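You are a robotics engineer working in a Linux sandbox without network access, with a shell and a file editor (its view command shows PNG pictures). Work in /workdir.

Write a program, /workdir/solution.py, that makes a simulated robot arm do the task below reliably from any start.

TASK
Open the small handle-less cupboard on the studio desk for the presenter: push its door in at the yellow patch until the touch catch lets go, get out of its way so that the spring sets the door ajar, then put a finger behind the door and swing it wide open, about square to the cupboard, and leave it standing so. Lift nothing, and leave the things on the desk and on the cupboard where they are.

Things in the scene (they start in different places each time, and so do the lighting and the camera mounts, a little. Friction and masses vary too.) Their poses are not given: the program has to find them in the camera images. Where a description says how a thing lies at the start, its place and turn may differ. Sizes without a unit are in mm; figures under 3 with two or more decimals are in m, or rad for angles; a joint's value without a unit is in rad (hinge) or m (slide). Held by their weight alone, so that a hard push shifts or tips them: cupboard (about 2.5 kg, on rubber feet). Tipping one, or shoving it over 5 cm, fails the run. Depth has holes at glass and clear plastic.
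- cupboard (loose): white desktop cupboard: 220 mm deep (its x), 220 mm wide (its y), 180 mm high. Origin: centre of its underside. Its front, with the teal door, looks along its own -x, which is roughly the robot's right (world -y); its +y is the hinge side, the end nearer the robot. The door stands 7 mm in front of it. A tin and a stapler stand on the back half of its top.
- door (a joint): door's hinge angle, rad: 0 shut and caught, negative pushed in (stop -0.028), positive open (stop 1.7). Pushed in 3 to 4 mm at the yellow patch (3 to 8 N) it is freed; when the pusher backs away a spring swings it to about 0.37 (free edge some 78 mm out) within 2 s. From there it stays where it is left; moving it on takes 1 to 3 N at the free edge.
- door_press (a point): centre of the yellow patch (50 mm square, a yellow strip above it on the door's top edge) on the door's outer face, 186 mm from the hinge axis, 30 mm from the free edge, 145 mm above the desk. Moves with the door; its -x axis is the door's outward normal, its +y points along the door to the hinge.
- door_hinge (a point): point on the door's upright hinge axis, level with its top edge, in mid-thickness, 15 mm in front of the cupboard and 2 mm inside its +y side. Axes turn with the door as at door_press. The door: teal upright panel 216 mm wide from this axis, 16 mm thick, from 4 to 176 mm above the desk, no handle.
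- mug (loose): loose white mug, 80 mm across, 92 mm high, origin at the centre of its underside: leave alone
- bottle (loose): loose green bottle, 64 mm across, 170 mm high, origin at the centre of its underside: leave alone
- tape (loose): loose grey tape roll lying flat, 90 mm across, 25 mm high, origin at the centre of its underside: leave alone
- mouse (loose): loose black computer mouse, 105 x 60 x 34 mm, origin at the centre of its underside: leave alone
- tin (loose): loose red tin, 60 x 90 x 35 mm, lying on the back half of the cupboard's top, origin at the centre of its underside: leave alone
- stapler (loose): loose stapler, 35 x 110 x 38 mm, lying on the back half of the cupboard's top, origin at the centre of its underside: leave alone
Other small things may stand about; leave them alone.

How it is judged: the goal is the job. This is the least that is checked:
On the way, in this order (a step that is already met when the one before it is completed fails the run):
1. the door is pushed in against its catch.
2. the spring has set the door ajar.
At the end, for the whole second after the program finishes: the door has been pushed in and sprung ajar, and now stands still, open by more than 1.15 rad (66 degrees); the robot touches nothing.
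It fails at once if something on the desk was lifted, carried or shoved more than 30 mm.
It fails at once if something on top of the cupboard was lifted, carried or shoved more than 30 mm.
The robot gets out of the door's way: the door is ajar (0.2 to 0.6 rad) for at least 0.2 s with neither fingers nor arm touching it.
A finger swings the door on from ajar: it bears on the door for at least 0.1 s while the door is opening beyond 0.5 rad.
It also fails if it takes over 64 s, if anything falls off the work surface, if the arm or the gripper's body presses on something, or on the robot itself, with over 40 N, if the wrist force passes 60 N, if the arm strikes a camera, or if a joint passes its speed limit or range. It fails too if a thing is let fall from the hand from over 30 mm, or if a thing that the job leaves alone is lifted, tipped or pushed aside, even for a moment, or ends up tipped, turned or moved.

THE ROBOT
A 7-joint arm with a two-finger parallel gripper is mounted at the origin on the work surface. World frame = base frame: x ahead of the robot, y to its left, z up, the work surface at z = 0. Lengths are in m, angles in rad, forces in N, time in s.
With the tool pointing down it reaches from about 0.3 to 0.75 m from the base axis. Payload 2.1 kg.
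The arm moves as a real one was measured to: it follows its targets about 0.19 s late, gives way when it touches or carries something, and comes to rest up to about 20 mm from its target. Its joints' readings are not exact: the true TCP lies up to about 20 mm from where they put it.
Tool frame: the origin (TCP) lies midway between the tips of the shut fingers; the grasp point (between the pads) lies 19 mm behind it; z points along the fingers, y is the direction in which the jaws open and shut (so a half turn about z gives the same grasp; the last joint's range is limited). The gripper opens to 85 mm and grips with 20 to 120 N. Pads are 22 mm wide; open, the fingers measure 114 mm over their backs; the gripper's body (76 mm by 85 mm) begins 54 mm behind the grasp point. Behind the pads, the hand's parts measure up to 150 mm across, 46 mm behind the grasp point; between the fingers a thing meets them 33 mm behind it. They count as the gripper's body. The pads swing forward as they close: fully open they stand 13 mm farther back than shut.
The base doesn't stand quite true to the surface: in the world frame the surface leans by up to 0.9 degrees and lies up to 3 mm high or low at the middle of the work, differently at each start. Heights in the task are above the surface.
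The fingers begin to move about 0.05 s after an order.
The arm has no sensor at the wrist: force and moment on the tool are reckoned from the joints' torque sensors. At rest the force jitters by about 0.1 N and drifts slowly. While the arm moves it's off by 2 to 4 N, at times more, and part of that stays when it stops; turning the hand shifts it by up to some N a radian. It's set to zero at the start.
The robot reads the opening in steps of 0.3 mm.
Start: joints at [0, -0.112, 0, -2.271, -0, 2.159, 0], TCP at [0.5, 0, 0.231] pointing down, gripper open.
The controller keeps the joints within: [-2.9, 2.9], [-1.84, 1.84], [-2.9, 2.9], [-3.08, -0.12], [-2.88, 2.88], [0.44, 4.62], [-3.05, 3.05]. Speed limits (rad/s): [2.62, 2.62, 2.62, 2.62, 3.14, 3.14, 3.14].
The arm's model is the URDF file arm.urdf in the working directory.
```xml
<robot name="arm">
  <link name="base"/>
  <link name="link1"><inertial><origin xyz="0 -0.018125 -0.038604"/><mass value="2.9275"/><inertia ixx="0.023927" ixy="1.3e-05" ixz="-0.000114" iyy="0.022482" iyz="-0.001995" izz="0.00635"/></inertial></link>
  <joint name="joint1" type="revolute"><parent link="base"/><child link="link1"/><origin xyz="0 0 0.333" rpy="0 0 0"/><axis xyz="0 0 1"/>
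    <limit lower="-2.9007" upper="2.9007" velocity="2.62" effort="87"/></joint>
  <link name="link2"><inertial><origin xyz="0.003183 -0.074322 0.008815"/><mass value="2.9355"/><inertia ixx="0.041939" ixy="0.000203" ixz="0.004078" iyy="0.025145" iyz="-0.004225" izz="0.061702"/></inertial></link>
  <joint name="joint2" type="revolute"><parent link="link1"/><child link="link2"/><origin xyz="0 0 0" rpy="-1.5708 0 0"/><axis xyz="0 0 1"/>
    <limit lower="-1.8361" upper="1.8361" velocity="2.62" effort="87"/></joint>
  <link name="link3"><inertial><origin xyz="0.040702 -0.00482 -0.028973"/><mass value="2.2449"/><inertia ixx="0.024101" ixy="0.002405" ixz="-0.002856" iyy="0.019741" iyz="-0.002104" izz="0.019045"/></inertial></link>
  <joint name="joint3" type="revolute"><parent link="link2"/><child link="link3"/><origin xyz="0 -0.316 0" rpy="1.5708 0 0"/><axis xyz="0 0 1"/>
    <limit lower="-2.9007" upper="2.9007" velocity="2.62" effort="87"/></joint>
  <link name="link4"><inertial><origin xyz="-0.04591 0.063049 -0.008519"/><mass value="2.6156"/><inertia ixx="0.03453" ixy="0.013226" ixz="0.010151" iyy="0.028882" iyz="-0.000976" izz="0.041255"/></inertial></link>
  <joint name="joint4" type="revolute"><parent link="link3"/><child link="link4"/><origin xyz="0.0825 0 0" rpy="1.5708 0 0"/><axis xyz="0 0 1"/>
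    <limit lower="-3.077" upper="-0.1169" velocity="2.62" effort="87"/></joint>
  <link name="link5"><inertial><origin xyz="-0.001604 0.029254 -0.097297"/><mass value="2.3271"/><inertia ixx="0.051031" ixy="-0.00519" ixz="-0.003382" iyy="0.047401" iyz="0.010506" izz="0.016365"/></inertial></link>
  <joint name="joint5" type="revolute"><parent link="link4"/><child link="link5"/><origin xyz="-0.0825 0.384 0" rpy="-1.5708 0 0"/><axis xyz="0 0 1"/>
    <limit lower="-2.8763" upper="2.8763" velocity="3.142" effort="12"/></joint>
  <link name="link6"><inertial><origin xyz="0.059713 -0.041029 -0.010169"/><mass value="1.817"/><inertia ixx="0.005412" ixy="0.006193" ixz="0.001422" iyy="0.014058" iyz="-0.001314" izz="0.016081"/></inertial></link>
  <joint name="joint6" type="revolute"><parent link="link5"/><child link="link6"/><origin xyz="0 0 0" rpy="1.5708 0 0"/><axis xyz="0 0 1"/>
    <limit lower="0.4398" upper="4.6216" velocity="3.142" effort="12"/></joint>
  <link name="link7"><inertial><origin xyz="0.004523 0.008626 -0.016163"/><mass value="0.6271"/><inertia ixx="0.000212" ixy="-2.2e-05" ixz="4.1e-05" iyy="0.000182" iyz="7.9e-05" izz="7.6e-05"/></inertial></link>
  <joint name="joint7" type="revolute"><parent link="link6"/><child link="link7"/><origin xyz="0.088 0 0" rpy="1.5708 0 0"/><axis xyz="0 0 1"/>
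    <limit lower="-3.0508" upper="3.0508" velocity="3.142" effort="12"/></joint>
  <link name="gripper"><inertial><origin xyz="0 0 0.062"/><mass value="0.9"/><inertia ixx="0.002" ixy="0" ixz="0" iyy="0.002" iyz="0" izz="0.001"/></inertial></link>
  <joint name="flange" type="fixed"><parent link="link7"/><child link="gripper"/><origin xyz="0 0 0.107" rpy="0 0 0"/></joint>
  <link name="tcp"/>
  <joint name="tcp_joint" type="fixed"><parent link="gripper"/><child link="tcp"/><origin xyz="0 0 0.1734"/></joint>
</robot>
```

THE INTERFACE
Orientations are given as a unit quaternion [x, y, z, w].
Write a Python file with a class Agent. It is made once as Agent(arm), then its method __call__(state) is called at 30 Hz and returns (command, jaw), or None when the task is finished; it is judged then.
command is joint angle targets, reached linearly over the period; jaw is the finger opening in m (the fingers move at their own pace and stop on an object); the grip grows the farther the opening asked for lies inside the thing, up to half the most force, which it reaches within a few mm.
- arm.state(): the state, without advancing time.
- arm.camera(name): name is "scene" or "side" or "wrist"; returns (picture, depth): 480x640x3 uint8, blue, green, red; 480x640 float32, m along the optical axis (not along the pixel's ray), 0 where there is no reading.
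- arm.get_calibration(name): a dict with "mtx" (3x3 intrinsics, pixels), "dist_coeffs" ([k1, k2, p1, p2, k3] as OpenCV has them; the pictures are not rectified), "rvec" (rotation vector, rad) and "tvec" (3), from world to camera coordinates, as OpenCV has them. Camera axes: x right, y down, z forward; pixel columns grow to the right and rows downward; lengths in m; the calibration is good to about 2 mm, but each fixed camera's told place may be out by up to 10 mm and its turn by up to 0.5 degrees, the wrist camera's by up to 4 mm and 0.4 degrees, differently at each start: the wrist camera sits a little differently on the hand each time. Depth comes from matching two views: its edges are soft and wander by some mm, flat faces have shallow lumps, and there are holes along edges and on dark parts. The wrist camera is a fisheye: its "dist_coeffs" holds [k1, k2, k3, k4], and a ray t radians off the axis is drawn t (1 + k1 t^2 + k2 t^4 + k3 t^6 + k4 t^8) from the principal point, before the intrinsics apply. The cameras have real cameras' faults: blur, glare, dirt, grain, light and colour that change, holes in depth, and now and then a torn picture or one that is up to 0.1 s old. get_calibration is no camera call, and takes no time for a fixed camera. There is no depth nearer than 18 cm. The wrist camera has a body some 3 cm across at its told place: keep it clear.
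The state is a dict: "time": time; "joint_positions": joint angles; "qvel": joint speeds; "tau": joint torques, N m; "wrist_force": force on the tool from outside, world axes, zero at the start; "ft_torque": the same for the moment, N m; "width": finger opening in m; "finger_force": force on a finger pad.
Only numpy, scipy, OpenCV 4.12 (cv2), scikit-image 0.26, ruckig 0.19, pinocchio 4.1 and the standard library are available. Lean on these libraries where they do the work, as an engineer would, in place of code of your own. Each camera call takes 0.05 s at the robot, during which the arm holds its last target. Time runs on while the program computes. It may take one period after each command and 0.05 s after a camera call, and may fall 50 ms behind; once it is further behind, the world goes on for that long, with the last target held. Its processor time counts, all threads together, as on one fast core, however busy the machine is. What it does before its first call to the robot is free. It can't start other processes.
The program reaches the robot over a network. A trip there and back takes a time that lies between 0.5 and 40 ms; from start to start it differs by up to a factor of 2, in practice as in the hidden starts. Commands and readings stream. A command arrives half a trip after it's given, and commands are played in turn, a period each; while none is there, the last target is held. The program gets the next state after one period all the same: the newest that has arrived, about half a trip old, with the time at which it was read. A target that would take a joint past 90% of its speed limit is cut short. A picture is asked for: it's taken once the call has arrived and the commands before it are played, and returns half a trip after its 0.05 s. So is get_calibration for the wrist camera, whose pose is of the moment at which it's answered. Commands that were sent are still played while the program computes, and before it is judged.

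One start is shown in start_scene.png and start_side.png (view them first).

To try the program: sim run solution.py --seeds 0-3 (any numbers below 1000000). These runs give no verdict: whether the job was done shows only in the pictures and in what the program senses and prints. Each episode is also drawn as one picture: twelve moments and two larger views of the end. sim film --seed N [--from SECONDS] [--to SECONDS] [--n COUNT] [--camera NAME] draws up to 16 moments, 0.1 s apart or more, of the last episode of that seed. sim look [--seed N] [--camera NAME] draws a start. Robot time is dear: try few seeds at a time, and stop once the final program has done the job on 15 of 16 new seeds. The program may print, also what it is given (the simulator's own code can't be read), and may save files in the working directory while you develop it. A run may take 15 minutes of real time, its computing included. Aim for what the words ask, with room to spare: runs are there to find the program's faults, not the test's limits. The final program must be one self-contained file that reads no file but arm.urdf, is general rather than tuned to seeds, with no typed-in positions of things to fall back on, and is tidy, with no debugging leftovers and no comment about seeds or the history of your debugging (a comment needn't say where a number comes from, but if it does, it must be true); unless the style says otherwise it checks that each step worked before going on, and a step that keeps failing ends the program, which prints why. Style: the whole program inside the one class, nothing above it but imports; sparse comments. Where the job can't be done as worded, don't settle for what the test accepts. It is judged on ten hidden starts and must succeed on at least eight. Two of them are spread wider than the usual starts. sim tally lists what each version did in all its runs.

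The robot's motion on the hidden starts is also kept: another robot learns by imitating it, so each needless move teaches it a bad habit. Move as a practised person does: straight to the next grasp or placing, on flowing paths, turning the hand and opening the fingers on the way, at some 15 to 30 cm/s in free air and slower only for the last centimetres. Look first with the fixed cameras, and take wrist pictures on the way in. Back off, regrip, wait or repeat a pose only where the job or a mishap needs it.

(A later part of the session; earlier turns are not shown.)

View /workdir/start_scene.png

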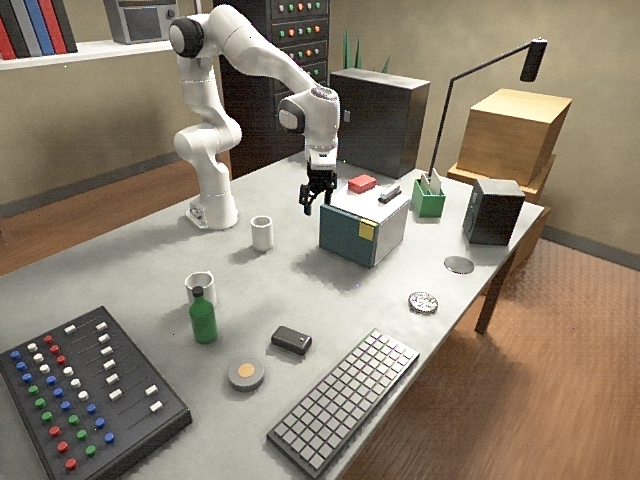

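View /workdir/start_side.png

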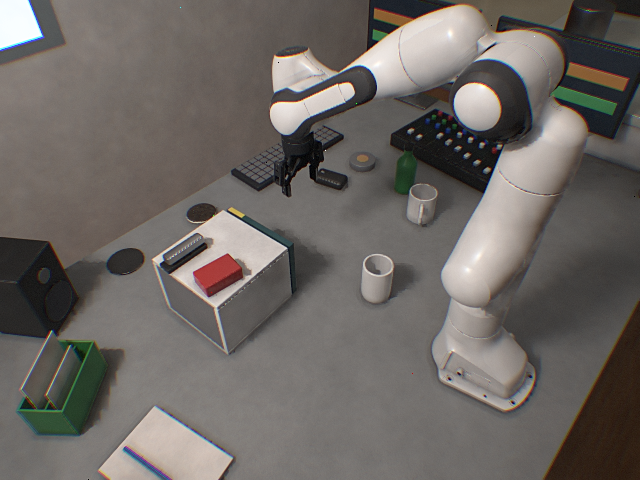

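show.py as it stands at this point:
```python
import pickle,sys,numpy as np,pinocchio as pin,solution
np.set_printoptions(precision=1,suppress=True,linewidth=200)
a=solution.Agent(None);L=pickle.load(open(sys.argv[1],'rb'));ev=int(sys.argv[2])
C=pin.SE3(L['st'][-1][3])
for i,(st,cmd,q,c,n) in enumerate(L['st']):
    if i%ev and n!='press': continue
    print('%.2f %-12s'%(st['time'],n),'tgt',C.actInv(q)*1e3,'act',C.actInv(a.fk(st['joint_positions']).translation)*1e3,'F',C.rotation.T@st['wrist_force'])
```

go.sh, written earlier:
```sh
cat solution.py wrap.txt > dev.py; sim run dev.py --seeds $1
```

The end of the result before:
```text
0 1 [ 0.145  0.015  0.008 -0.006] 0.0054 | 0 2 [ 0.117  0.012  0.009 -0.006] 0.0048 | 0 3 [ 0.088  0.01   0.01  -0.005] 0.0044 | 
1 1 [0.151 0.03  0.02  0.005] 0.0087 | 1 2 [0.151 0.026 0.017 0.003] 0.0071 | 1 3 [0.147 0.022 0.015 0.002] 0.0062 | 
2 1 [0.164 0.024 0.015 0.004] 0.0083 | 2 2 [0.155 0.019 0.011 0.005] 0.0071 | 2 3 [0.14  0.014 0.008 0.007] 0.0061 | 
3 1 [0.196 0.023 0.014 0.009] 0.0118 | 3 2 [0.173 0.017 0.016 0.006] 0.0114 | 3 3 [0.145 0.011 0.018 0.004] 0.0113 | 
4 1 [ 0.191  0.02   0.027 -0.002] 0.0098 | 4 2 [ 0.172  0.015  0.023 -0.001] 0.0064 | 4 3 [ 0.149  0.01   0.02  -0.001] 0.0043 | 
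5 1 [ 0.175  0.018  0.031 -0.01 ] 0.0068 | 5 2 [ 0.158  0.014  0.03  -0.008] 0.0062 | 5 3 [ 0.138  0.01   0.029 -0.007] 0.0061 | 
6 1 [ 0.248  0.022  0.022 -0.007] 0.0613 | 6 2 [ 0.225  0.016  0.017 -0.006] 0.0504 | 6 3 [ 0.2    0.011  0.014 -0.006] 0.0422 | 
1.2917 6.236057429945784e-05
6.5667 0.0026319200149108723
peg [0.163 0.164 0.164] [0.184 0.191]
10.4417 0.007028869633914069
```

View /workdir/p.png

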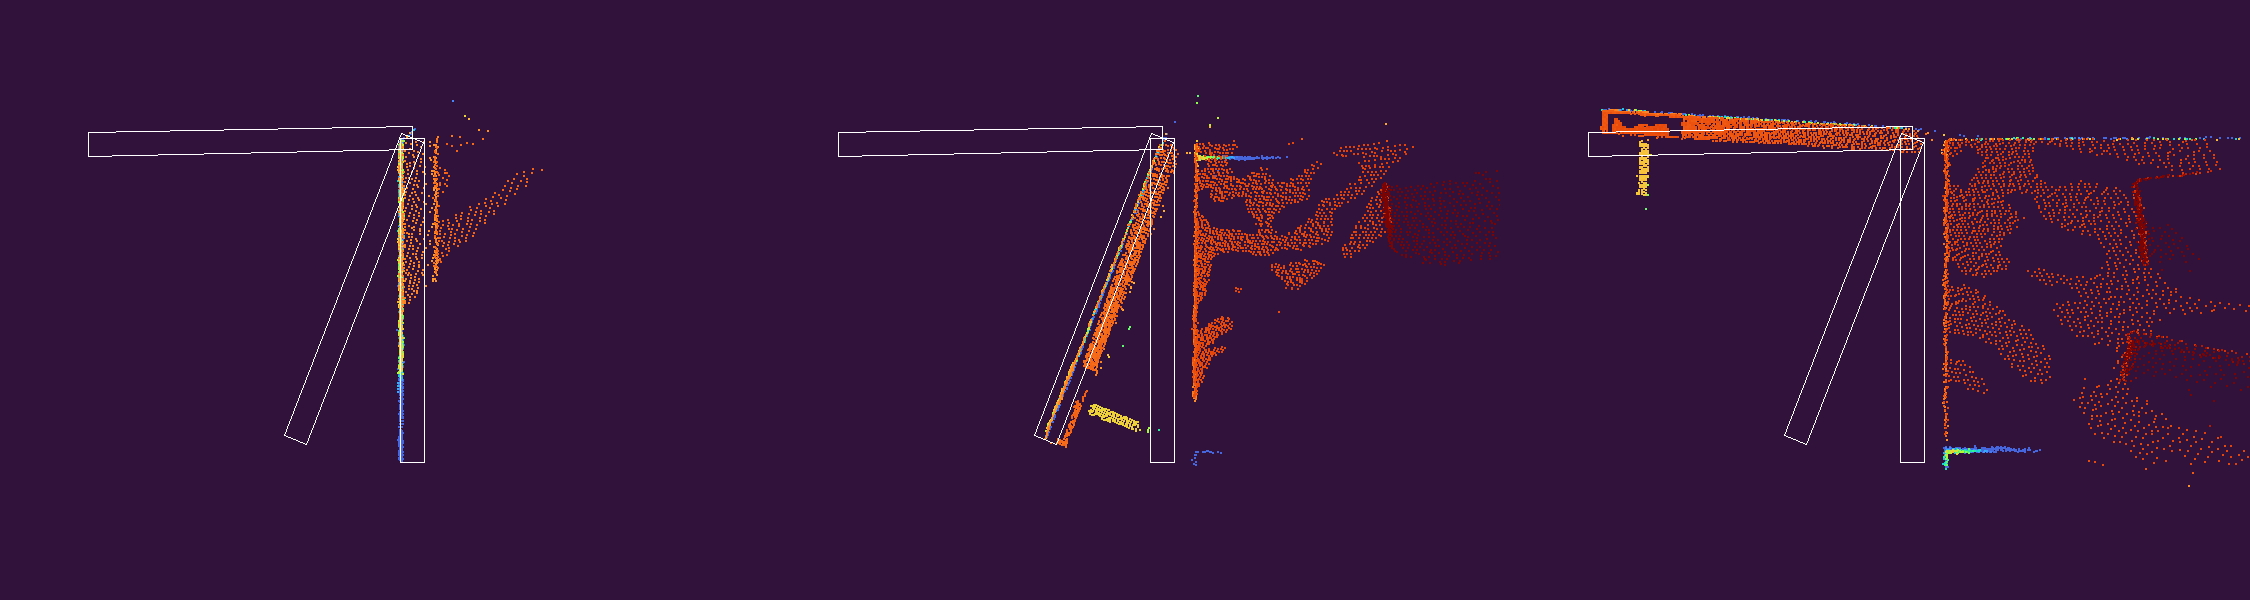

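```bash
cd /workdir; cat > shift.py <<'E'
import pickle,sys,numpy as np,cv2
def shift(L):
  ims=[p[1] for p in L['pics'] if p[0]=='side'];c=L['cal']['side'];C=L['st'][0][3]
  out=[]
  for pt in ((.055,.05,.2),(.055,-.05,.2),(-.08,.11,.18)):
    u=cv2.projectPoints((C@np.r_[pt,1])[None,:3],c['rvec'],c['tvec'],c['mtx'],c['dist_coeffs'])[0].ravel().astype(int)
    g=[cv2.GaussianBlur(cv2.cvtColor(i[0],cv2.COLOR_BGR2GRAY)[u[1]-22:u[1]+22,u[0]-22:u[0]+22].astype(np.float32),(0,0),1) for i in (ims[0],ims[-1])]
    try: out.append(cv2.findTransformECC(g[0],g[1],np.eye(2,3,dtype=np.float32),cv2.MOTION_TRANSLATION)[1][:,2]*2.3)
    except Exception: out.append([np.nan]*2)
  return np.round(out,1).tolist()
if __name__=='__main__': print(shift(pickle.load(open(sys.argv[1],'rb'))))
E
python shift.py logs/*.pkl; sim tally
```

```text
[[-3.4000000953674316, 0.5], [-2.5, 0.5], [-2.200000047683716, -3.5999999046325684]]
version 1, cap.py: 8 runs, on seeds 0-7; peak wrist force 0 N, highest fall 0 mm, largest shift of a thing to be left alone 0 mm
version 2, dev.py: 1 runs, on seeds 0; peak wrist force 2 N, highest fall 0 mm, largest shift of a thing to be left alone 0 mm
version 3, dev.py: 1 runs, on seeds 0; peak wrist force 27 N, highest fall 0 mm, largest shift of a thing to be left alone 2 mm
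The program as it stands hasn't run.
```

```bash
cd /workdir; python - <<'E'
import pickle,glob,shift
L=pickle.load(open(glob.glob('logs/*.pkl')[0],'rb'));L['pics']=L['pics'][:6];print(shift.shift(L))
E
```

```text
[[-0.8999999761581421, 0.699999988079071], [-1.2999999523162842, 0.5], [-2.299999952316284, -2.0]]
```

```bash
cd /workdir; cat > solution.py <<'E'
import cv2
import numpy as np
import pinocchio as pin
from scipy.interpolate import BPoly
from scipy.optimize import least_squares
from scipy.spatial.transform import Rotation, Slerp


class Agent:
    DT = 1 / 30

    # Cupboard frame: origin under its middle, door towards -x, hinge towards +y.
    HALF = 0.110
    TOP = 0.180
    FACE = -0.133
    HINGE = np.array([-0.125, 0.108, 0.0])
    PATCH = np.array([-0.133, -0.078, 0.145])
    DOOR_WIDTH = 0.216
    DOOR_HALF = 0.008
    AJAR = 0.37
    SQUARE = 1.55

    PAD_HALF = 0.011
    TILT = 0.35
    CREEP = 0.025
    # The catch's peg sticks out behind the patch, so the fingers go in nearer the hinge.
    HOOK_RADIUS = 0.148
    HOOK_GAP = 0.015
    HOOK_HEIGHT = 0.154
    CLEAR_HEIGHT = 0.220

    class Failure(Exception):
        pass

    def __init__(self, arm):
        self.arm = arm
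        self.model = pin.buildModelFromUrdf("arm.urdf")
        self.data = self.model.createData()
        self.tcp = self.model.getFrameId("tcp")
        self.pixels = np.stack(np.meshgrid(np.arange(0., 640, 2), np.arange(0., 480, 2)), -1).reshape(-1, 1, 2)
        self.rays = {}
        self.steps = self.job()

    def __call__(self, state):
        self.state = state
        try:
            return next(self.steps, None)
        except self.Failure as why:
            print("Stopped:", why)
            return None

    # The job

    def job(self):
        self.q = np.array(self.state["joint_positions"])
        self.target = self.fk(self.q)
        self.mount = self.target.inverse() * self.told_pose("wrist")
        self.fixed_view = self.cupboard = yield from self.insist(
            self.find_cupboard, "the fixed cameras show no cupboard with a yellow patch")

        for travel, force in ((0.0055, 9.0), (0.008, 11.0), (0.010, 13.0)):
            yield from self.move([self.PATCH + [-0.08, 0, 0.075]], 0, self.TILT, lead=0.25)
            self.cupboard = yield from self.insist(self.find_door, "the wrist camera shows no shut door")
            yield from self.press(travel, force)
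            angle = yield from self.await_spring()
            if angle > 0.2:
                break
            print("The door stayed shut.")
        else:
            raise self.Failure("the catch does not let go")

        for attempt in range(3):
            if attempt:
                yield from self.move([self.behind_door(angle, self.CLEAR_HEIGHT)], -angle, 0)
            yield from self.swing(angle)
            angle = self.door_angle() or self.door_angle(fixed=True)
            print(f"The door stands at {angle:.2f} rad.")
            if angle > 1.35:
                return
            if angle < 0.2:
                raise self.Failure("the door is no longer seen to be open")
        raise self.Failure("the door does not swing wide open")

    def insist(self, look, complaint):
        for _ in range(5):
            found = look()
            if found is not None:
                return found
            yield from self.hold(0.1)
        raise self.Failure(complaint)

    def press(self, travel, force):
        """Push the patch until the door has given by travel or resists with force, then rise out of its way."""
        touch = self.PATCH - self.PAD_HALF * np.array([np.cos(self.TILT), 0, np.sin(self.TILT)])
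        yield from self.move([touch - [0.055, 0, 0], touch - [0.014, 0, 0]], 0, self.TILT, end_speed=self.CREEP)
        inward = self.cupboard.rotation[:, 0]
        unloaded = [-inward @ self.state["wrist_force"]]
        contact = last = self.reached()[0]
        load = 0.0
        while self.aimed()[0] < touch[0] + 0.06 and last < touch[0] + 0.025:
            ahead = self.target.translation + inward * self.CREEP * self.DT
            yield self.step(pin.SE3(self.target.rotation, ahead))
            x, push = self.reached()[0], -inward @ self.state["wrist_force"]
            load += 0.6 * (push - np.median(unloaded[-12:]) - load)
            coasting = x - last > 0.6 * self.CREEP * self.DT and load < 2.5
            if coasting:
                unloaded.append(push)
            if coasting or load < 0.8:
                contact = x
            last = x
            if load > force or (load > 2.5 and x - contact > travel):
                break
        print("press", round(load, 1), round(contact - touch[0], 4), round(last - contact, 4))
        away = [touch - [0.05, 0, 0], touch + [-0.045, 0, 0.07], self.behind_door(self.AJAR, self.CLEAR_HEIGHT)]
        yield from self.move(away, -self.AJAR, 0, start_speed=0.15, lead=0.1)

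    def await_spring(self):
        deadline = self.state["time"] + 2.2
        angle = 0.0
        while self.state["time"] < deadline:
            yield from self.hold(0.14)
            before, angle = angle, self.door_angle()
            print("ajar", self.state["time"], angle)
            if angle > 0.29 or (angle > 0.24 and abs(angle - before) < 0.01):
                return angle
        return angle or self.door_angle(fixed=True)

    def swing(self, start):
        """Dip the fingers behind the door, sweep them round the hinge and lift them out."""
        dip, overlap = 0.6, 0.15
        sweep = max(self.SQUARE + self.HOOK_GAP / self.HOOK_RADIUS - start, 0)
        duration = 0.5 + 0.75 * sweep
        origin, turned = self.aimed(), self.target.rotation
        shift = origin - self.behind_door(start, self.CLEAR_HEIGHT)
        twist = pin.log3(self.hand(-start, 0).T @ turned)
        rest = np.array(self.state["wrist_force"])
        for t in np.arange(self.DT, dip - overlap + duration + self.DT, self.DT):
            angle = start + sweep * self.ease((t - dip + overlap) / duration)
            height = self.CLEAR_HEIGHT + (self.HOOK_HEIGHT - self.CLEAR_HEIGHT) * self.ease(t / dip)
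            fade = 1 - self.ease(2 * t / dip)
            point = self.behind_door(angle, height) + fade * shift
            yield self.step(pin.SE3(self.hand(-angle, 0) @ pin.exp3(fade * twist), self.cupboard.act(point)))
            load = self.state["wrist_force"] - rest
            if load[2] > 7 or np.linalg.norm(load) > 14:
                print("The fingers met something in the way.")
                break
        offset = self.reached() - self.HINGE
        angle = min(angle, np.arctan2(-offset[0], -offset[1]) + 0.2)
        back = angle - 0.1
        out = [self.behind_door(back, height), self.behind_door(back, self.CLEAR_HEIGHT + 0.01)]
        yield from self.move(out, -angle, 0)
        yield from self.hold(0.2)

    def behind_door(self, angle, height):
        offset = np.array([self.DOOR_HALF + self.HOOK_GAP + self.PAD_HALF, -self.HOOK_RADIUS, height])
        return self.HINGE + self.planar(0, 0, -angle).act(offset)

    # Seeing

    def told_pose(self, name):
        cal = self.arm.get_calibration(name)
        if name not in self.rays:
            undistort = cv2.fisheye.undistortPoints if name == "wrist" else cv2.undistortPoints
            xy = undistort(self.pixels, np.array(cal["mtx"]), np.array(cal["dist_coeffs"])).reshape(-1, 2)
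            self.rays[name] = np.c_[xy, np.ones(len(xy))]
        return pin.SE3(pin.exp3(np.ravel(cal["rvec"])), np.ravel(cal["tvec"])).inverse()

    def cloud(self, name):
        """World points over the desk, with their HSV colours."""
        picture, depth = self.arm.camera(name)
        if name == "wrist":
            pose = self.fk(self.arm.state()["joint_positions"]) * self.mount
        else:
            pose = self.told_pose(name)
        depth = depth[::2, ::2].ravel()
        hsv = cv2.cvtColor(cv2.blur(picture, (3, 3))[::2, ::2], cv2.COLOR_BGR2HSV).reshape(-1, 3)
        points = self.apply(pose, self.rays[name] * depth[:, None])
        keep = (depth > 0) & (np.hypot(points[:, 0] - 0.5, points[:, 1]) < 0.65) & (abs(points[:, 2] - 0.1) < 0.15)
        return points[keep], hsv[keep]

    def desk(self, points):
        """The motion that takes the plane z = 0 to the desk as these points show it."""
        flat = points[(abs(points[:, 2]) < 0.04) & (np.hypot(points[:, 0] - 0.5, points[:, 1]) < 0.35)][::5]
        if len(flat) < 200:
            return pin.SE3.Identity()
        rows = np.c_[flat[:, 0] - 0.5, flat[:, 1], np.ones(len(flat))]
        off = flat[:, 2] - np.median(flat[:, 2])
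        for band in (0.015, 0.008, 0.005, 0.005):
            near = abs(off) < band
            plane = np.linalg.lstsq(rows[near], flat[near, 2], rcond=None)[0]
            off = flat[:, 2] - rows @ plane
        lean = pin.exp3(np.array([plane[1], -plane[0], 0]))
        middle = np.array([0.5, 0, 0])
        return pin.SE3(lean, middle - lean @ middle + [0, 0, plane[2]])

    def fixed_cloud(self):
        clouds = [self.cloud(name) for name in ("scene", "side")]
        levelled = [self.apply(self.desk(points).inverse(), points) for points, _ in clouds]
        return np.vstack(levelled), np.vstack([hsv for _, hsv in clouds])

    def find_cupboard(self):
        """Find a top of the cupboard's size and height; the door's colours tell which side is the front."""
        points, hsv = self.fixed_cloud()
        hue, saturation, value = hsv.T
        yellow = points[(hue > 17) & (hue < 40) & (saturation > 100) & (value > 50)]
        teal = points[(hue > 65) & (hue < 112) & (saturation > 50)]
        cell, corner = 0.005, np.array([-0.2, -0.7])
        grid = np.zeros((280, 280), np.uint8)
        ij = ((points[abs(points[:, 2] - self.TOP - 0.017) < 0.03, :2] - corner) / cell).astype(int)
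        grid[ij[:, 1], ij[:, 0]] = 1
        grid = cv2.morphologyEx(grid, cv2.MORPH_CLOSE, np.ones((5, 5), np.uint8))
        grid = cv2.morphologyEx(grid, cv2.MORPH_OPEN, cv2.getStructuringElement(cv2.MORPH_ELLIPSE, (9, 9)))
        best, best_score = None, 5
        for blob in cv2.findContours(grid, cv2.RETR_EXTERNAL, cv2.CHAIN_APPROX_SIMPLE)[0]:
            centre, size, turn = cv2.minAreaRect(blob)
            if not 0.16 < min(size) * cell <= max(size) * cell < 0.34:
                continue
            for yaw in np.radians(turn + np.arange(4) * 90):
                if np.sin(yaw) < 0:
                    continue
                pose = self.planar(*(np.array(centre) * cell + corner), yaw)
                pose = self.fit_walls(points, pose * self.planar(-(self.FACE + self.HALF) / 2, 0, 0))
                on_patch = np.linalg.norm(self.apply(pose.inverse(), yellow) - self.PATCH, axis=1) < 0.055
                on_door = (abs(self.apply(pose.inverse(), teal) - [self.FACE, 0, 0.1]) < [0.03, 0.1, 0.08]).all(1)
                score = 5 * on_patch.sum() + on_door.sum()
                if score > best_score:
                    best, best_score = pose, score
        print("fixed", best.translation.round(3), np.degrees(pin.log3(best.rotation)).round(1), best_score)
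        return best

    def outline_distance(self, local):
        dx = np.maximum(self.FACE - local[:, 0], local[:, 0] - self.HALF)
        dy = abs(local[:, 1]) - self.HALF
        return np.hypot(np.maximum(dx, 0), np.maximum(dy, 0)) + np.minimum(np.maximum(dx, dy), 0)

    def fit_walls(self, points, pose):
        local = self.apply(pose.inverse(), points[abs(points[:, 2] - 0.095) < 0.065])
        walls = local[abs(self.outline_distance(local)) < 0.04]
        if len(walls) < 100:
            return pose
        walls = walls[::max(1, len(walls) // 500)]
        limit = np.array([0.04, 0.04, 0.3])
        fit = least_squares(lambda x: self.outline_distance(self.apply(self.planar(*x).inverse(), walls)),
                            np.zeros(3), bounds=(-limit, limit), x_scale=limit, loss="cauchy", f_scale=0.005,
                            max_nfev=20)
        return pose * self.planar(*fit.x)

    def find_door(self):
        """Place the cupboard by its shut door in the wrist camera, which shares the joint readings' error."""
        points, _ = self.cloud("wrist")
        guess = self.desk(points) * self.fixed_view
        local = self.apply(guess.inverse(), points) - [self.FACE, 0, 0]
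        x, y = local[(abs(local - [0, 0, 0.09]) < [0.055, 0.17, 0.07]).all(1), :2].T
        if len(x) < 300:
            return None
        line = np.array([0, np.median(x)])
        for band in (0.02, 0.01, 0.005, 0.004):
            near = abs(x - np.polyval(line, y)) < band
            if near.sum() < 200:
                return None
            line = np.polyfit(y[near], x[near], 1)
        low, high = np.percentile(y[near], [0.5, 99.5])
        middle = (low + high) / 2
        print("wrist", line.round(3), round(middle, 3), round(high - low, 3), near.sum(), len(x))
        if abs(high - low - self.DOOR_WIDTH) > 0.035 or abs(line[0]) > 0.2:
            return None
        face = self.planar(self.FACE + np.polyval(line, middle), middle, -np.arctan(line[0]))
        return guess * face * self.planar(-self.FACE, 0, 0)

    def door_angle(self, fixed=False):
        """The door's angle from the depth points round the hinge; 0 where no open door shows."""
        if fixed:
            local = self.apply(self.fixed_view.inverse(), self.fixed_cloud()[0]) - self.HINGE
        else:
            local = self.apply(self.cupboard.inverse(), self.cloud("wrist")[0]) - self.HINGE
        radius = np.hypot(local[:, 0], local[:, 1])
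        keep = (abs(radius - 0.135) < 0.04) & (abs(local[:, 2] - 0.15) < 0.045)
        angles = np.arctan2(-local[keep, 0], -local[keep, 1]) - self.DOOR_HALF / radius[keep]
        tried = np.arange(0.2, 1.8, 0.02)
        near = abs(angles - tried[:, None]) < 0.08
        door = angles[near[near.sum(1).argmax()]]
        print("n", len(door), len(angles))
        return np.percentile(door, 85) if len(door) > 40 else 0.0

    # Moving

    @staticmethod
    def apply(pose, points):
        return points @ pose.rotation.T + pose.translation

    @staticmethod
    def planar(x, y, yaw):
        return pin.SE3(pin.exp3(np.array([0, 0, yaw], float)), np.array([x, y, 0.0]))

    @staticmethod
    def ease(u):
        u = np.clip(u, 0, 1)
        return u * u * (3 - 2 * u)

    def fk(self, q):
        pin.framesForwardKinematics(self.model, self.data, np.asarray(q))
        return self.data.oMf[self.tcp].copy()

    def ik(self, pose):
        q = self.q.copy()
        for centring in (0.03, 0, 0):
            error = pin.log6(self.fk(q).inverse() * pose).vector
            jac = pin.computeFrameJacobian(self.model, self.data, q, self.tcp, pin.LOCAL)
            elbow = -centring * q * [0, 0, 1, 0, 0, 0, 0]
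            q += elbow + jac.T @ np.linalg.solve(jac @ jac.T + 1e-4 * np.eye(6), error - jac @ elbow)
        return np.clip(q, self.model.lowerPositionLimit + 0.05, self.model.upperPositionLimit - 0.05)

    def hand(self, yaw, tilt):
        return self.cupboard.rotation @ Rotation.from_euler("ZYX", [yaw, -tilt, np.pi]).as_matrix()

    def aimed(self):
        return self.cupboard.actInv(self.target.translation)

    def reached(self):
        return self.cupboard.actInv(self.fk(self.state["joint_positions"]).translation)

    def step(self, pose):
        self.target, self.q = pose, self.ik(pose)
        return self.q, 0.0

    def hold(self, seconds):
        for _ in range(round(seconds / self.DT)):
            yield self.q, 0.0

    def move(self, via, yaw, tilt, start_speed=0.0, end_speed=0.0, lead=0.0):
        """Follow a Bezier curve in the cupboard frame; the hand's turn ends lead seconds before the curve does."""
        curve = BPoly(np.array([self.aimed(), *via])[:, None], [0, 1])(np.linspace(0, 1, 60))
        along = np.r_[0, np.cumsum(np.linalg.norm(np.diff(curve, axis=0), axis=1))]
        ends = Rotation.from_matrix([self.target.rotation, self.hand(yaw, tilt)])
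        turn = Slerp([0, 1], ends)
        duration = max(along[-1] / 0.15, (ends[0].inv() * ends[1]).magnitude() / 1.2 + lead, 0.5)
        travel = BPoly.from_derivatives([0, 1], [[0, start_speed * duration], [along[-1], end_speed * duration, 0]])
        count = int(np.ceil(duration / self.DT))
        for u in np.arange(1, count + 1) / count:
            point = np.array([np.interp(travel(u), along, axis) for axis in curve.T])
            rotation = turn(self.ease(u * duration / (duration - lead))).as_matrix()
            yield self.step(pin.SE3(rotation, self.cupboard.act(point)))
E
python - <<'E'
s=open('/workdir/wrap.txt').read()
s=s.replace("        if r is None:\n","        if r is None:\n            s.arm.camera('scene'); s.arm.camera('side')\n")
open('/workdir/wrap.txt','w').write(s)
E
rm logs/*; sh go.sh 0-2; for f in logs/*; do python shift.py $f; done; python show.py $(ls logs/*|head -1) 3; sim tally
```

```text
seed 0: ran (9.57 s)
  peaks (forces smoothed over 0.04 s; joint_speed as a share of its limit): {'wrist_N': 9.66, 'joint_speed': 0.76}
  printed:
    fixed [0.595 0.09  0.   ] [ 0.   0.  52.3] 72
    wrist [-0.017 -0.009] -0.022 0.211 4013 4018
    press 7.9 0.0021 0.0056
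    n 1120 2125
    ajar 4.825 0.28740151553010007
    n 1272 2273
    ajar 5.05 0.3116065758152552
    n 850 2140
    The door stands at 1.48 rad.
    logs/3918704563.pkl
seed 1: ran (10.35 s)
  peaks (forces smoothed over 0.04 s; joint_speed as a share of its limit): {'wrist_N': 7.13, 'joint_speed': 0.56}
  printed:
    fixed [0.426 0.316 0.   ] [  0.    0.  124.3] 606
    wrist [-0.009 -0.02 ] -0.013 0.211 4386 4395
    press 5.9 0.0038 0.0058
    n 954 3248
    ajar 5.925 0.3180592527775629
    n 822 3178
    The door stands at 1.49 rad.
    logs/3920212414.pkl
seed 2: ran (9.87 s)
  peaks (forces smoothed over 0.04 s; joint_speed as a share of its limit): {'wrist_N': 7.17, 'joint_speed': 0.67}
  printed:
    fixed [0.562 0.158 0.   ] [ 0.   0.  98.3] 523
    wrist [-0.006 -0.028] 0.006 0.211 4424 4436
    press 5.2 0.0019 0.0056
    n 909 3172
    ajar 5.4083 0.31820634810523574
    n 813 3203
    The door stands at 1.48 rad.
    logs/3919041184.pkl
seed 0 drawn, picture: /workdir/pics/film_13_0.png
seed 1 drawn, picture: /workdir/pics/film_13_1.png
seed 2 drawn, picture: /workdir/pics/film_13_2.png
3 run
[[-1.0, 0.10000000149011612], [-0.30000001192092896, 0.0], [-1.0, -3.0999999046325684]]
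[[-0.10000000149011612, 0.10000000149011612], [0.30000001192092896, -0.10000000149011612], [1.399999976158142, -0.6000000238418579]]
[[0.0, 0.0], [0.20000000298023224, -0.0], [4.199999809265137, 0.699999988079071]]
0.00 move         tgt [-122.9   31.2  227.6] act [-122.4   31.8  227.6] F [0. 0. 0.]
0.30 move         tgt [-129.1   24.2  226.4] act [-122.4   31.7  227.6] F [-0.2 -0.   0. ]
0.40 move         tgt [-140.3   11.6  224.4] act [-122.4   31.7  227.6] F [ 0.  -0.1  0.3]
0.50 move         tgt [-153.9   -3.7  221.9] act [-124.    29.4  227.4] F [ 0.7  1.1 -0.6]
0.60 move         tgt [-168.   -19.5  219.3] act [-128.5   19.7  225.6] F [ 1.   1.5 -0.1]
0.70 move         tgt [-180.9  -34.   217. ] act [-138.7    5.2  222. ] F [ 0.6  2.5 -0.4]
0.80 move         tgt [-191.7  -46.1  215. ] act [-154.9  -11.   218.4] F [-0.1  2.  -0.2]
0.90 move         tgt [-199.6  -55.   213.6] act [-173.4  -25.   216.4] F [-1.   2.2 -0.3]
1.00 move         tgt [-204.6  -60.5  212.7] act [-190.2  -36.2  215.4] F [-2.7  2.6  0.2]
1.10 move         tgt [-206.9  -63.2  212.2] act [-203.5  -45.2  213.2] F [-3.6  2.8 -0.1]
1.20 move         tgt [-207.5  -63.9  212.1] act [-211.8  -52.3  210.6] F [-3.2  2.8 -0.4]
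1.39 press/move   tgt [-206.9  -64.8  207.6] act [-214.3  -59.2  207.7] F [-3.3  3.8 -0.8]
1.49 press/move   tgt [-203.3  -68.4  189.5] act [-212.1  -60.   207.4] F [-3.1  3.1 -0.2]
1.59 press/move   tgt [-195.4  -72.8  167.5] act [-209.9  -59.5  206.7] F [-3.   3.7  1.1]
1.69 press/move   tgt [-182.6  -76.2  150.3] act [-207.1  -58.4  201.3] F [-4.   4.4  0.8]
1.79 press/move   tgt [-169.1  -77.7  142.9] act [-202.4  -61.4  188.6] F [-3.9  3.3  1.1]
1.89 press/move   tgt [-160.8  -78.   141.4] act [-194.3  -64.4  169.3] F [-3.4  3.  -0. ]
1.99 press/move   tgt [-157.3  -78.   141.2] act [-183.   -65.3  150.2] F [-3.3  3.2 -1.6]
2.02 press        tgt [-156.5  -78.   141.2] act [-178.9  -65.4  145.2] F [-2.4  3.9 -2.2]
2.06 press        tgt [-155.7  -78.   141.2] act [-174.9  -65.6  141.1] F [-3.5  3.5 -1.9]
2.09 press        tgt [-154.8  -78.   141.2] act [-171.3  -65.8  137.9] F [-3.   4.1 -2. ]
2.12 press        tgt [-154.   -78.   141.2] act [-168.1  -66.   135.5] F [-3.2  4.2 -2.6]
2.16 press        tgt [-153.2  -78.   141.2] act [-165.4  -66.3  134. ] F [-2.1  3.7 -1.8]
2.19 press        tgt [-152.3  -78.   141.2] act [-163.3  -66.7  133.2] F [-2.8  3.3 -0.7]
2.23 press        tgt [-151.5  -78.   141.2] act [-161.7  -67.1  132.9] F [-3.6  4.6 -0.9]
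2.26 press        tgt [-150.7  -78.   141.2] act [-160.4  -67.6  133.1] F [-3.8  4.5 -0.6]
2.29 press        tgt [-149.8  -78.   141.2] act [-159.5  -68.1  133.6] F [-3.6  5.1 -0.3]
2.33 press        tgt [-149.   -78.   141.2] act [-158.8  -68.7  134.3] F [-4.   4.2 -0.1]
2.36 press        tgt [-148.2  -78.   141.2] act [-158.1  -69.3  135.1] F [-3.9  3.8 -1.4]
2.39 press        tgt [-147.3  -78.   141.2] act [-157.5  -69.9  135.7] F [-4.1  3.9 -1.4]
2.42 press        tgt [-146.5  -78.   141.2] act [-157.   -70.3  136.3] F [-4.2  3.9 -0.7]
2.46 press        tgt [-145.7  -78.   141.2] act [-156.3  -70.6  136.8] F [-3.8  3.6 -0.7]
2.49 press        tgt [-144.8  -78.   141.2] act [-155.7  -70.7  137.1] F [-4.4  3.2 -1.4]
2.52 press        tgt [-144.   -78.   141.2] act [-154.9  -70.7  137.4] F [-4.2  3.1 -0.5]
2.56 press        tgt [-143.2  -78.   141.2] act [-154.1  -70.6  137.7] F [-3.8  2.9 -0.4]
2.59 press        tgt [-142.3  -78.   141.2] act [-153.3  -70.4  137.9] F [-3.5  3.  -0.5]
2.62 press        tgt [-141.5  -78.   141.2] act [-152.4  -70.1  138.1] F [-3.8  2.8 -0.6]
2.66 press        tgt [-140.7  -78.   141.2] act [-151.5  -69.9  138.3] F [-3.7  2.9 -0.4]
2.69 press        tgt [-139.8  -78.   141.2] act [-150.6  -69.6  138.4] F [-4.1  3.2 -0.7]
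2.73 press        tgt [-139.   -78.   141.2] act [-149.6  -69.3  138.6] F [-4.2  3.3 -1.1]
2.76 press        tgt [-138.2  -78.   141.2] act [-148.7  -69.1  138.8] F [-3.9  3.1 -0.8]
2.79 press        tgt [-137.3  -78.   141.2] act [-147.8  -68.9  139. ] F [-3.7  3.6 -0.4]
2.83 press        tgt [-136.5  -78.   141.2] act [-146.9  -68.7  139.2] F [-4.4  3.2  0. ]
2.86 press        tgt [-135.7  -78.   141.2] act [-146.   -68.6  139.4] F [-4.5  3.6 -0.2]
2.89 press        tgt [-134.8  -78.   141.2] act [-145.1  -68.5  139.5] F [-4.1  3.1 -0.2]
2.92 press        tgt [-134.   -78.   141.2] act [-144.2  -68.4  139.6] F [-3.6  2.8 -0.5]
2.96 press        tgt [-133.2  -78.   141.2] act [-143.4  -68.4  139.7] F [-3.4  2.9  0.3]
2.99 press        tgt [-132.3  -78.   141.2] act [-142.6  -68.3  139.8] F [-3.2  3.4 -0.4]
3.02 press        tgt [-131.5  -78.   141.2] act [-141.7  -68.3  139.8] F [-4.6  3.  -0.7]
3.06 press        tgt [-130.7  -78.   141.2] act [-141.2  -68.4  139.8] F [-5.1  2.9  0.3]
3.09 press        tgt [-129.8  -78.   141.2] act [-141.1  -68.4  139.7] F [-5.3  3.5  1. ]
3.12 press        tgt [-129.   -78.   141.2] act [-141.1  -68.5  139.7] F [-5.3  3.7  0.5]
3.16 press        tgt [-128.2  -78.   141.2] act [-141.1  -68.5  139.7] F [-5.9  3.7  0.5]
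3.19 press        tgt [-127.3  -78.   141.2] act [-141.   -68.4  139.7] F [-6.1  3.3  0.5]
3.23 press        tgt [-126.5  -78.   141.2] act [-140.8  -68.4  139.7] F [-6.2  3.   0.7]
3.26 press        tgt [-125.7  -78.   141.2] act [-140.6  -68.4  139.8] F [-6.9  3.1  0.7]
3.29 press        tgt [-124.8  -78.   141.2] act [-140.4  -68.4  139.8] F [-7.4  3.5  1.2]
3.33 press        tgt [-124.   -78.   141.2] act [-140.4  -68.4  139.7] F [-7.6  3.8  1.4]
3.36 press        tgt [-123.2  -78.   141.2] act [-140.2  -68.5  139.7] F [-8.2  4.   1.4]
3.39 press        tgt [-122.3  -78.   141.2] act [-139.9  -68.4  139.8] F [-8.2  3.7  1.3]
3.42 press        tgt [-121.5  -78.   141.2] act [-139.6  -68.4  139.8] F [-8.6  3.8  0.8]
3.46 press        tgt [-120.7  -78.   141.2] act [-139.2  -68.4  139.8] F [-8.6  4.7  1.8]
3.49 press        tgt [-119.8  -78.   141.2] act [-138.8  -68.5  139.8] F [-9.   5.3  2. ]
3.52 press        tgt [-119.   -78.   141.2] act [-138.2  -68.5  139.8] F [-8.8  5.2  1.7]
3.56 press        tgt [-118.2  -78.   141.2] act [-137.7  -68.5  139.8] F [-9.5  5.2  1.6]
3.59 press        tgt [-117.3  -78.   141.2] act [-137.2  -68.5  139.8] F [-9.3  5.4  1.6]
3.62 press        tgt [-116.5  -78.   141.2] act [-136.7  -68.6  139.8] F [-10.4   4.9   1.3]
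3.66 press        tgt [-115.7  -78.   141.2] act [-136.3  -68.6  139.8] F [-10.6   4.7   1.3]
3.69 press        tgt [-114.8  -78.   141.2] act [-135.9  -68.6  139.8] F [-10.6   5.2   1.3]
3.79 press/move   tgt [-133.4  -78.   142.7] act [-135.7  -68.7  139.8] F [-12.6   6.    2.6]
3.89 press/move   tgt [-155.6  -77.6  150.3] act [-135.9  -68.8  139.8] F [-10.3   6.1   2.6]
3.99 press/move   tgt [-172.6  -75.5  167.7] act [-137.2  -69.3  139.6] F [-3.5  5.1  0.6]
4.09 press/move   tgt [-175.9  -69.8  189.8] act [-144.9  -72.1  139.2] F [-2.   4.5 -1.4]
4.19 press/move   tgt [-168.8  -61.4  206.2] act [-159.3  -78.1  143.9] F [-3.9  3.1 -2.2]
4.29 press/move   tgt [-159.5  -53.1  214.8] act [-171.2  -78.   157.6] F [-4.2  2.8 -2.1]
4.39 press/move   tgt [-152.3  -47.   218.4] act [-174.   -72.2  178.6] F [-4.4  2.8 -0.8]
4.49 press/move   tgt [-148.3  -43.5  219.7] act [-166.7  -62.5  199.4] F [-3.1  2.   1.1]
4.59 press/move   tgt [-146.9  -42.4  220. ] act [-155.1  -51.3  213.1] F [-2.2  3.7  1. ]
4.69 await_spring/hold tgt [-146.8  -42.3  220. ] act [-145.5  -42.8  218.3] F [-0.5  3.5  0.6]
4.79 await_spring/hold tgt [-146.8  -42.3  220. ] act [-141.3  -38.4  218.7] F [-1.6  3.8 -1. ]
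4.98 await_spring/hold tgt [-146.8  -42.3  220. ] act [-142.8  -38.2  216.8] F [-2.4  3.1 -1.4]
5.18 swing        tgt [-145.7  -42.4  217.7] act [-143.5  -38.3  215.9] F [-2.6  3.1 -0.7]
5.28 swing        tgt [-141.7  -42.9  207.6] act [-143.5  -38.3  215.9] F [-2.6  3.  -0.6]
5.38 swing        tgt [-138.3  -43.3  192.5] act [-143.6  -38.3  215.5] F [-2.2  3.2  0.5]
5.48 swing        tgt [-138.   -43.3  176.2] act [-144.3  -37.8  212.2] F [-2.4  2.6  0. ]
5.58 swing        tgt [-138.1  -43.3  162.3] act [-143.9  -36.6  204. ] F [-2.7  3.4  0.1]
5.68 swing        tgt [-141.5  -43.   154.6] act [-141.6  -37.9  191.2] F [-3.1  2.3 -0.2]
5.78 swing        tgt [-149.4  -41.9  154. ] act [-139.9  -39.4  175. ] F [-1.9  2.7 -0.4]
5.88 swing        tgt [-160.9  -39.5  154. ] act [-139.4  -39.4  159.8] F [-1.6  1.9 -1. ]
5.98 swing        tgt [-175.2  -35.3  154. ] act [-142.4  -38.9  150.2] F [-0.4  3.7 -0.6]
6.08 swing        tgt [-191.2  -28.7  154. ] act [-150.   -39.4  146.5] F [ 0.   3.6 -2.1]
6.18 swing        tgt [-207.8  -19.3  154. ] act [-161.   -40.1  145.1] F [-0.3  1.7 -0.8]
6.28 swing        tgt [-223.8   -7.4  154. ] act [-174.7  -38.   144.8] F [ 1.1  2.1 -1.1]
6.38 swing        tgt [-238.2    6.8  154. ] act [-190.2  -32.3  144.9] F [ 0.7  0.9 -0.3]
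6.48 swing        tgt [-250.4   22.4  154. ] act [-206.   -23.3  145.1] F [ 1.2 -0.  -1.1]
6.58 swing        tgt [-259.9   38.3  154. ] act [-221.3  -11.5  145.2] F [ 2.  -0.2 -1.7]
6.68 swing        tgt [-266.8   53.6  154. ] act [-235.3    2.4  145.4] F [ 2.  -1.7 -2.8]
6.78 swing        tgt [-271.2   66.9  154. ] act [-247.3   17.9  145.8] F [ 0.1 -2.3 -2.3]
6.88 swing        tgt [-273.7   77.4  154. ] act [-256.8   33.9  146.2] F [ 1.5 -4.5 -2.5]
6.98 swing        tgt [-275.   84.  154.] act [-263.7   49.3  146.8] F [ 0.3 -3.3 -4. ]
7.08 swing        tgt [-275.3   86.   154. ] act [-268.2   63.   147.4] F [ 0.9 -4.2 -3.4]
7.18 swing/move   tgt [-272.5   76.1  155.5] act [-270.7   73.7  148.3] F [ 1.8 -4.4 -3.5]
7.28 swing/move   tgt [-267.8   59.6  169.7] act [-271.9   80.2  149.5] F [ 1.3 -4.7 -3.3]
7.38 swing/move   tgt [-265.5   51.5  192.9] act [-272.    80.3  151.7] F [-0.3 -2.9 -1.7]
7.48 swing/move   tgt [-264.8   49.   212.9] act [-269.6   73.   157.8] F [ 0.3 -2.8 -2.1]
7.58 swing/move   tgt [-264.7   48.5  225.2] act [-265.9   62.7  171.2] F [ 1.1 -3.2 -2.6]
7.68 swing/move   tgt [-264.7   48.4  229.6] act [-263.1   53.5  189.3] F [ 0.6 -2.9 -0.8]
7.78 swing/hold   tgt [-264.7   48.4  230. ] act [-261.5   47.5  207.2] F [ 1.8 -2.5 -0.7]
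7.88 swing/hold   tgt [-264.7   48.4  230. ] act [-261.1   44.9  219.6] F [ 0.4 -2.6  0.7]
7.98              tgt [-264.7   48.4  230. ] act [-261.3   44.7  224.9] F [-0.2 -2.2 -0.4]
version 1, cap.py: 8 runs, on seeds 0-7; peak wrist force 0 N, highest fall 0 mm, largest shift of a thing to be left alone 0 mm
version 2, dev.py: 1 runs, on seeds 0; peak wrist force 2 N, highest fall 0 mm, largest shift of a thing to be left alone 0 mm
version 3, dev.py: 1 runs, on seeds 0; peak wrist force 27 N, highest fall 0 mm, largest shift of a thing to be left alone 2 mm
version 4, dev.py: 3 runs, on seeds 0-2; peak wrist force 10 N, highest fall 0 mm, largest shift of a thing to be left alone 0 mm
The program as it stands hasn't run.
```

View /workdir/pics/film_13_2.png

```bash
cd /workdir; sim film --seed 1 --from 2.6 --to 8.8 --n 16 --camera wrist
```

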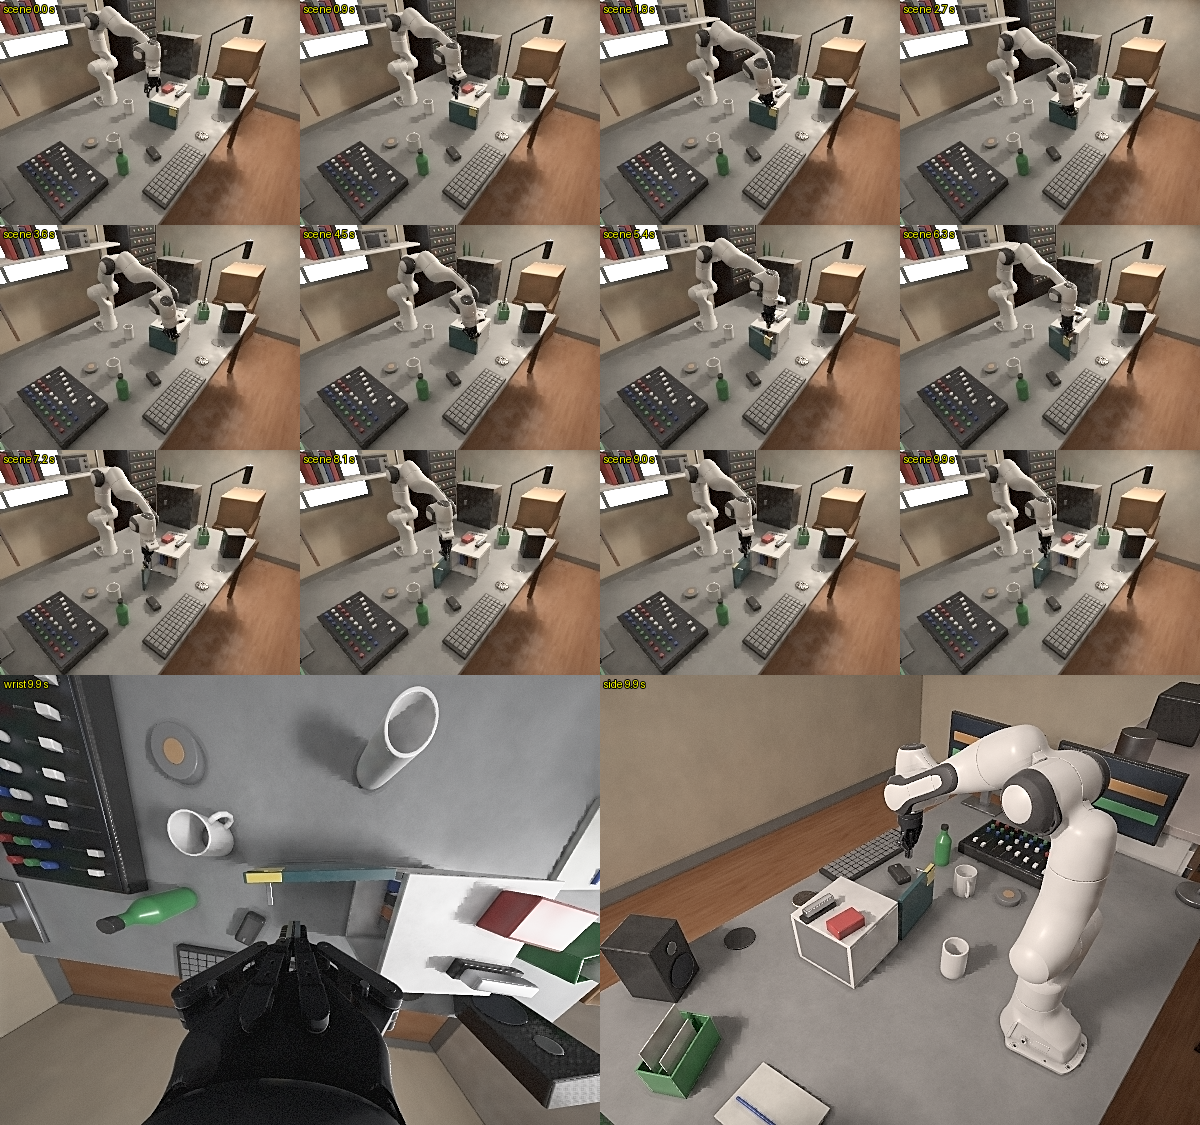

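```text
picture: /workdir/pics/part_0_1.png
```

View /workdir/pics/part_0_1.png

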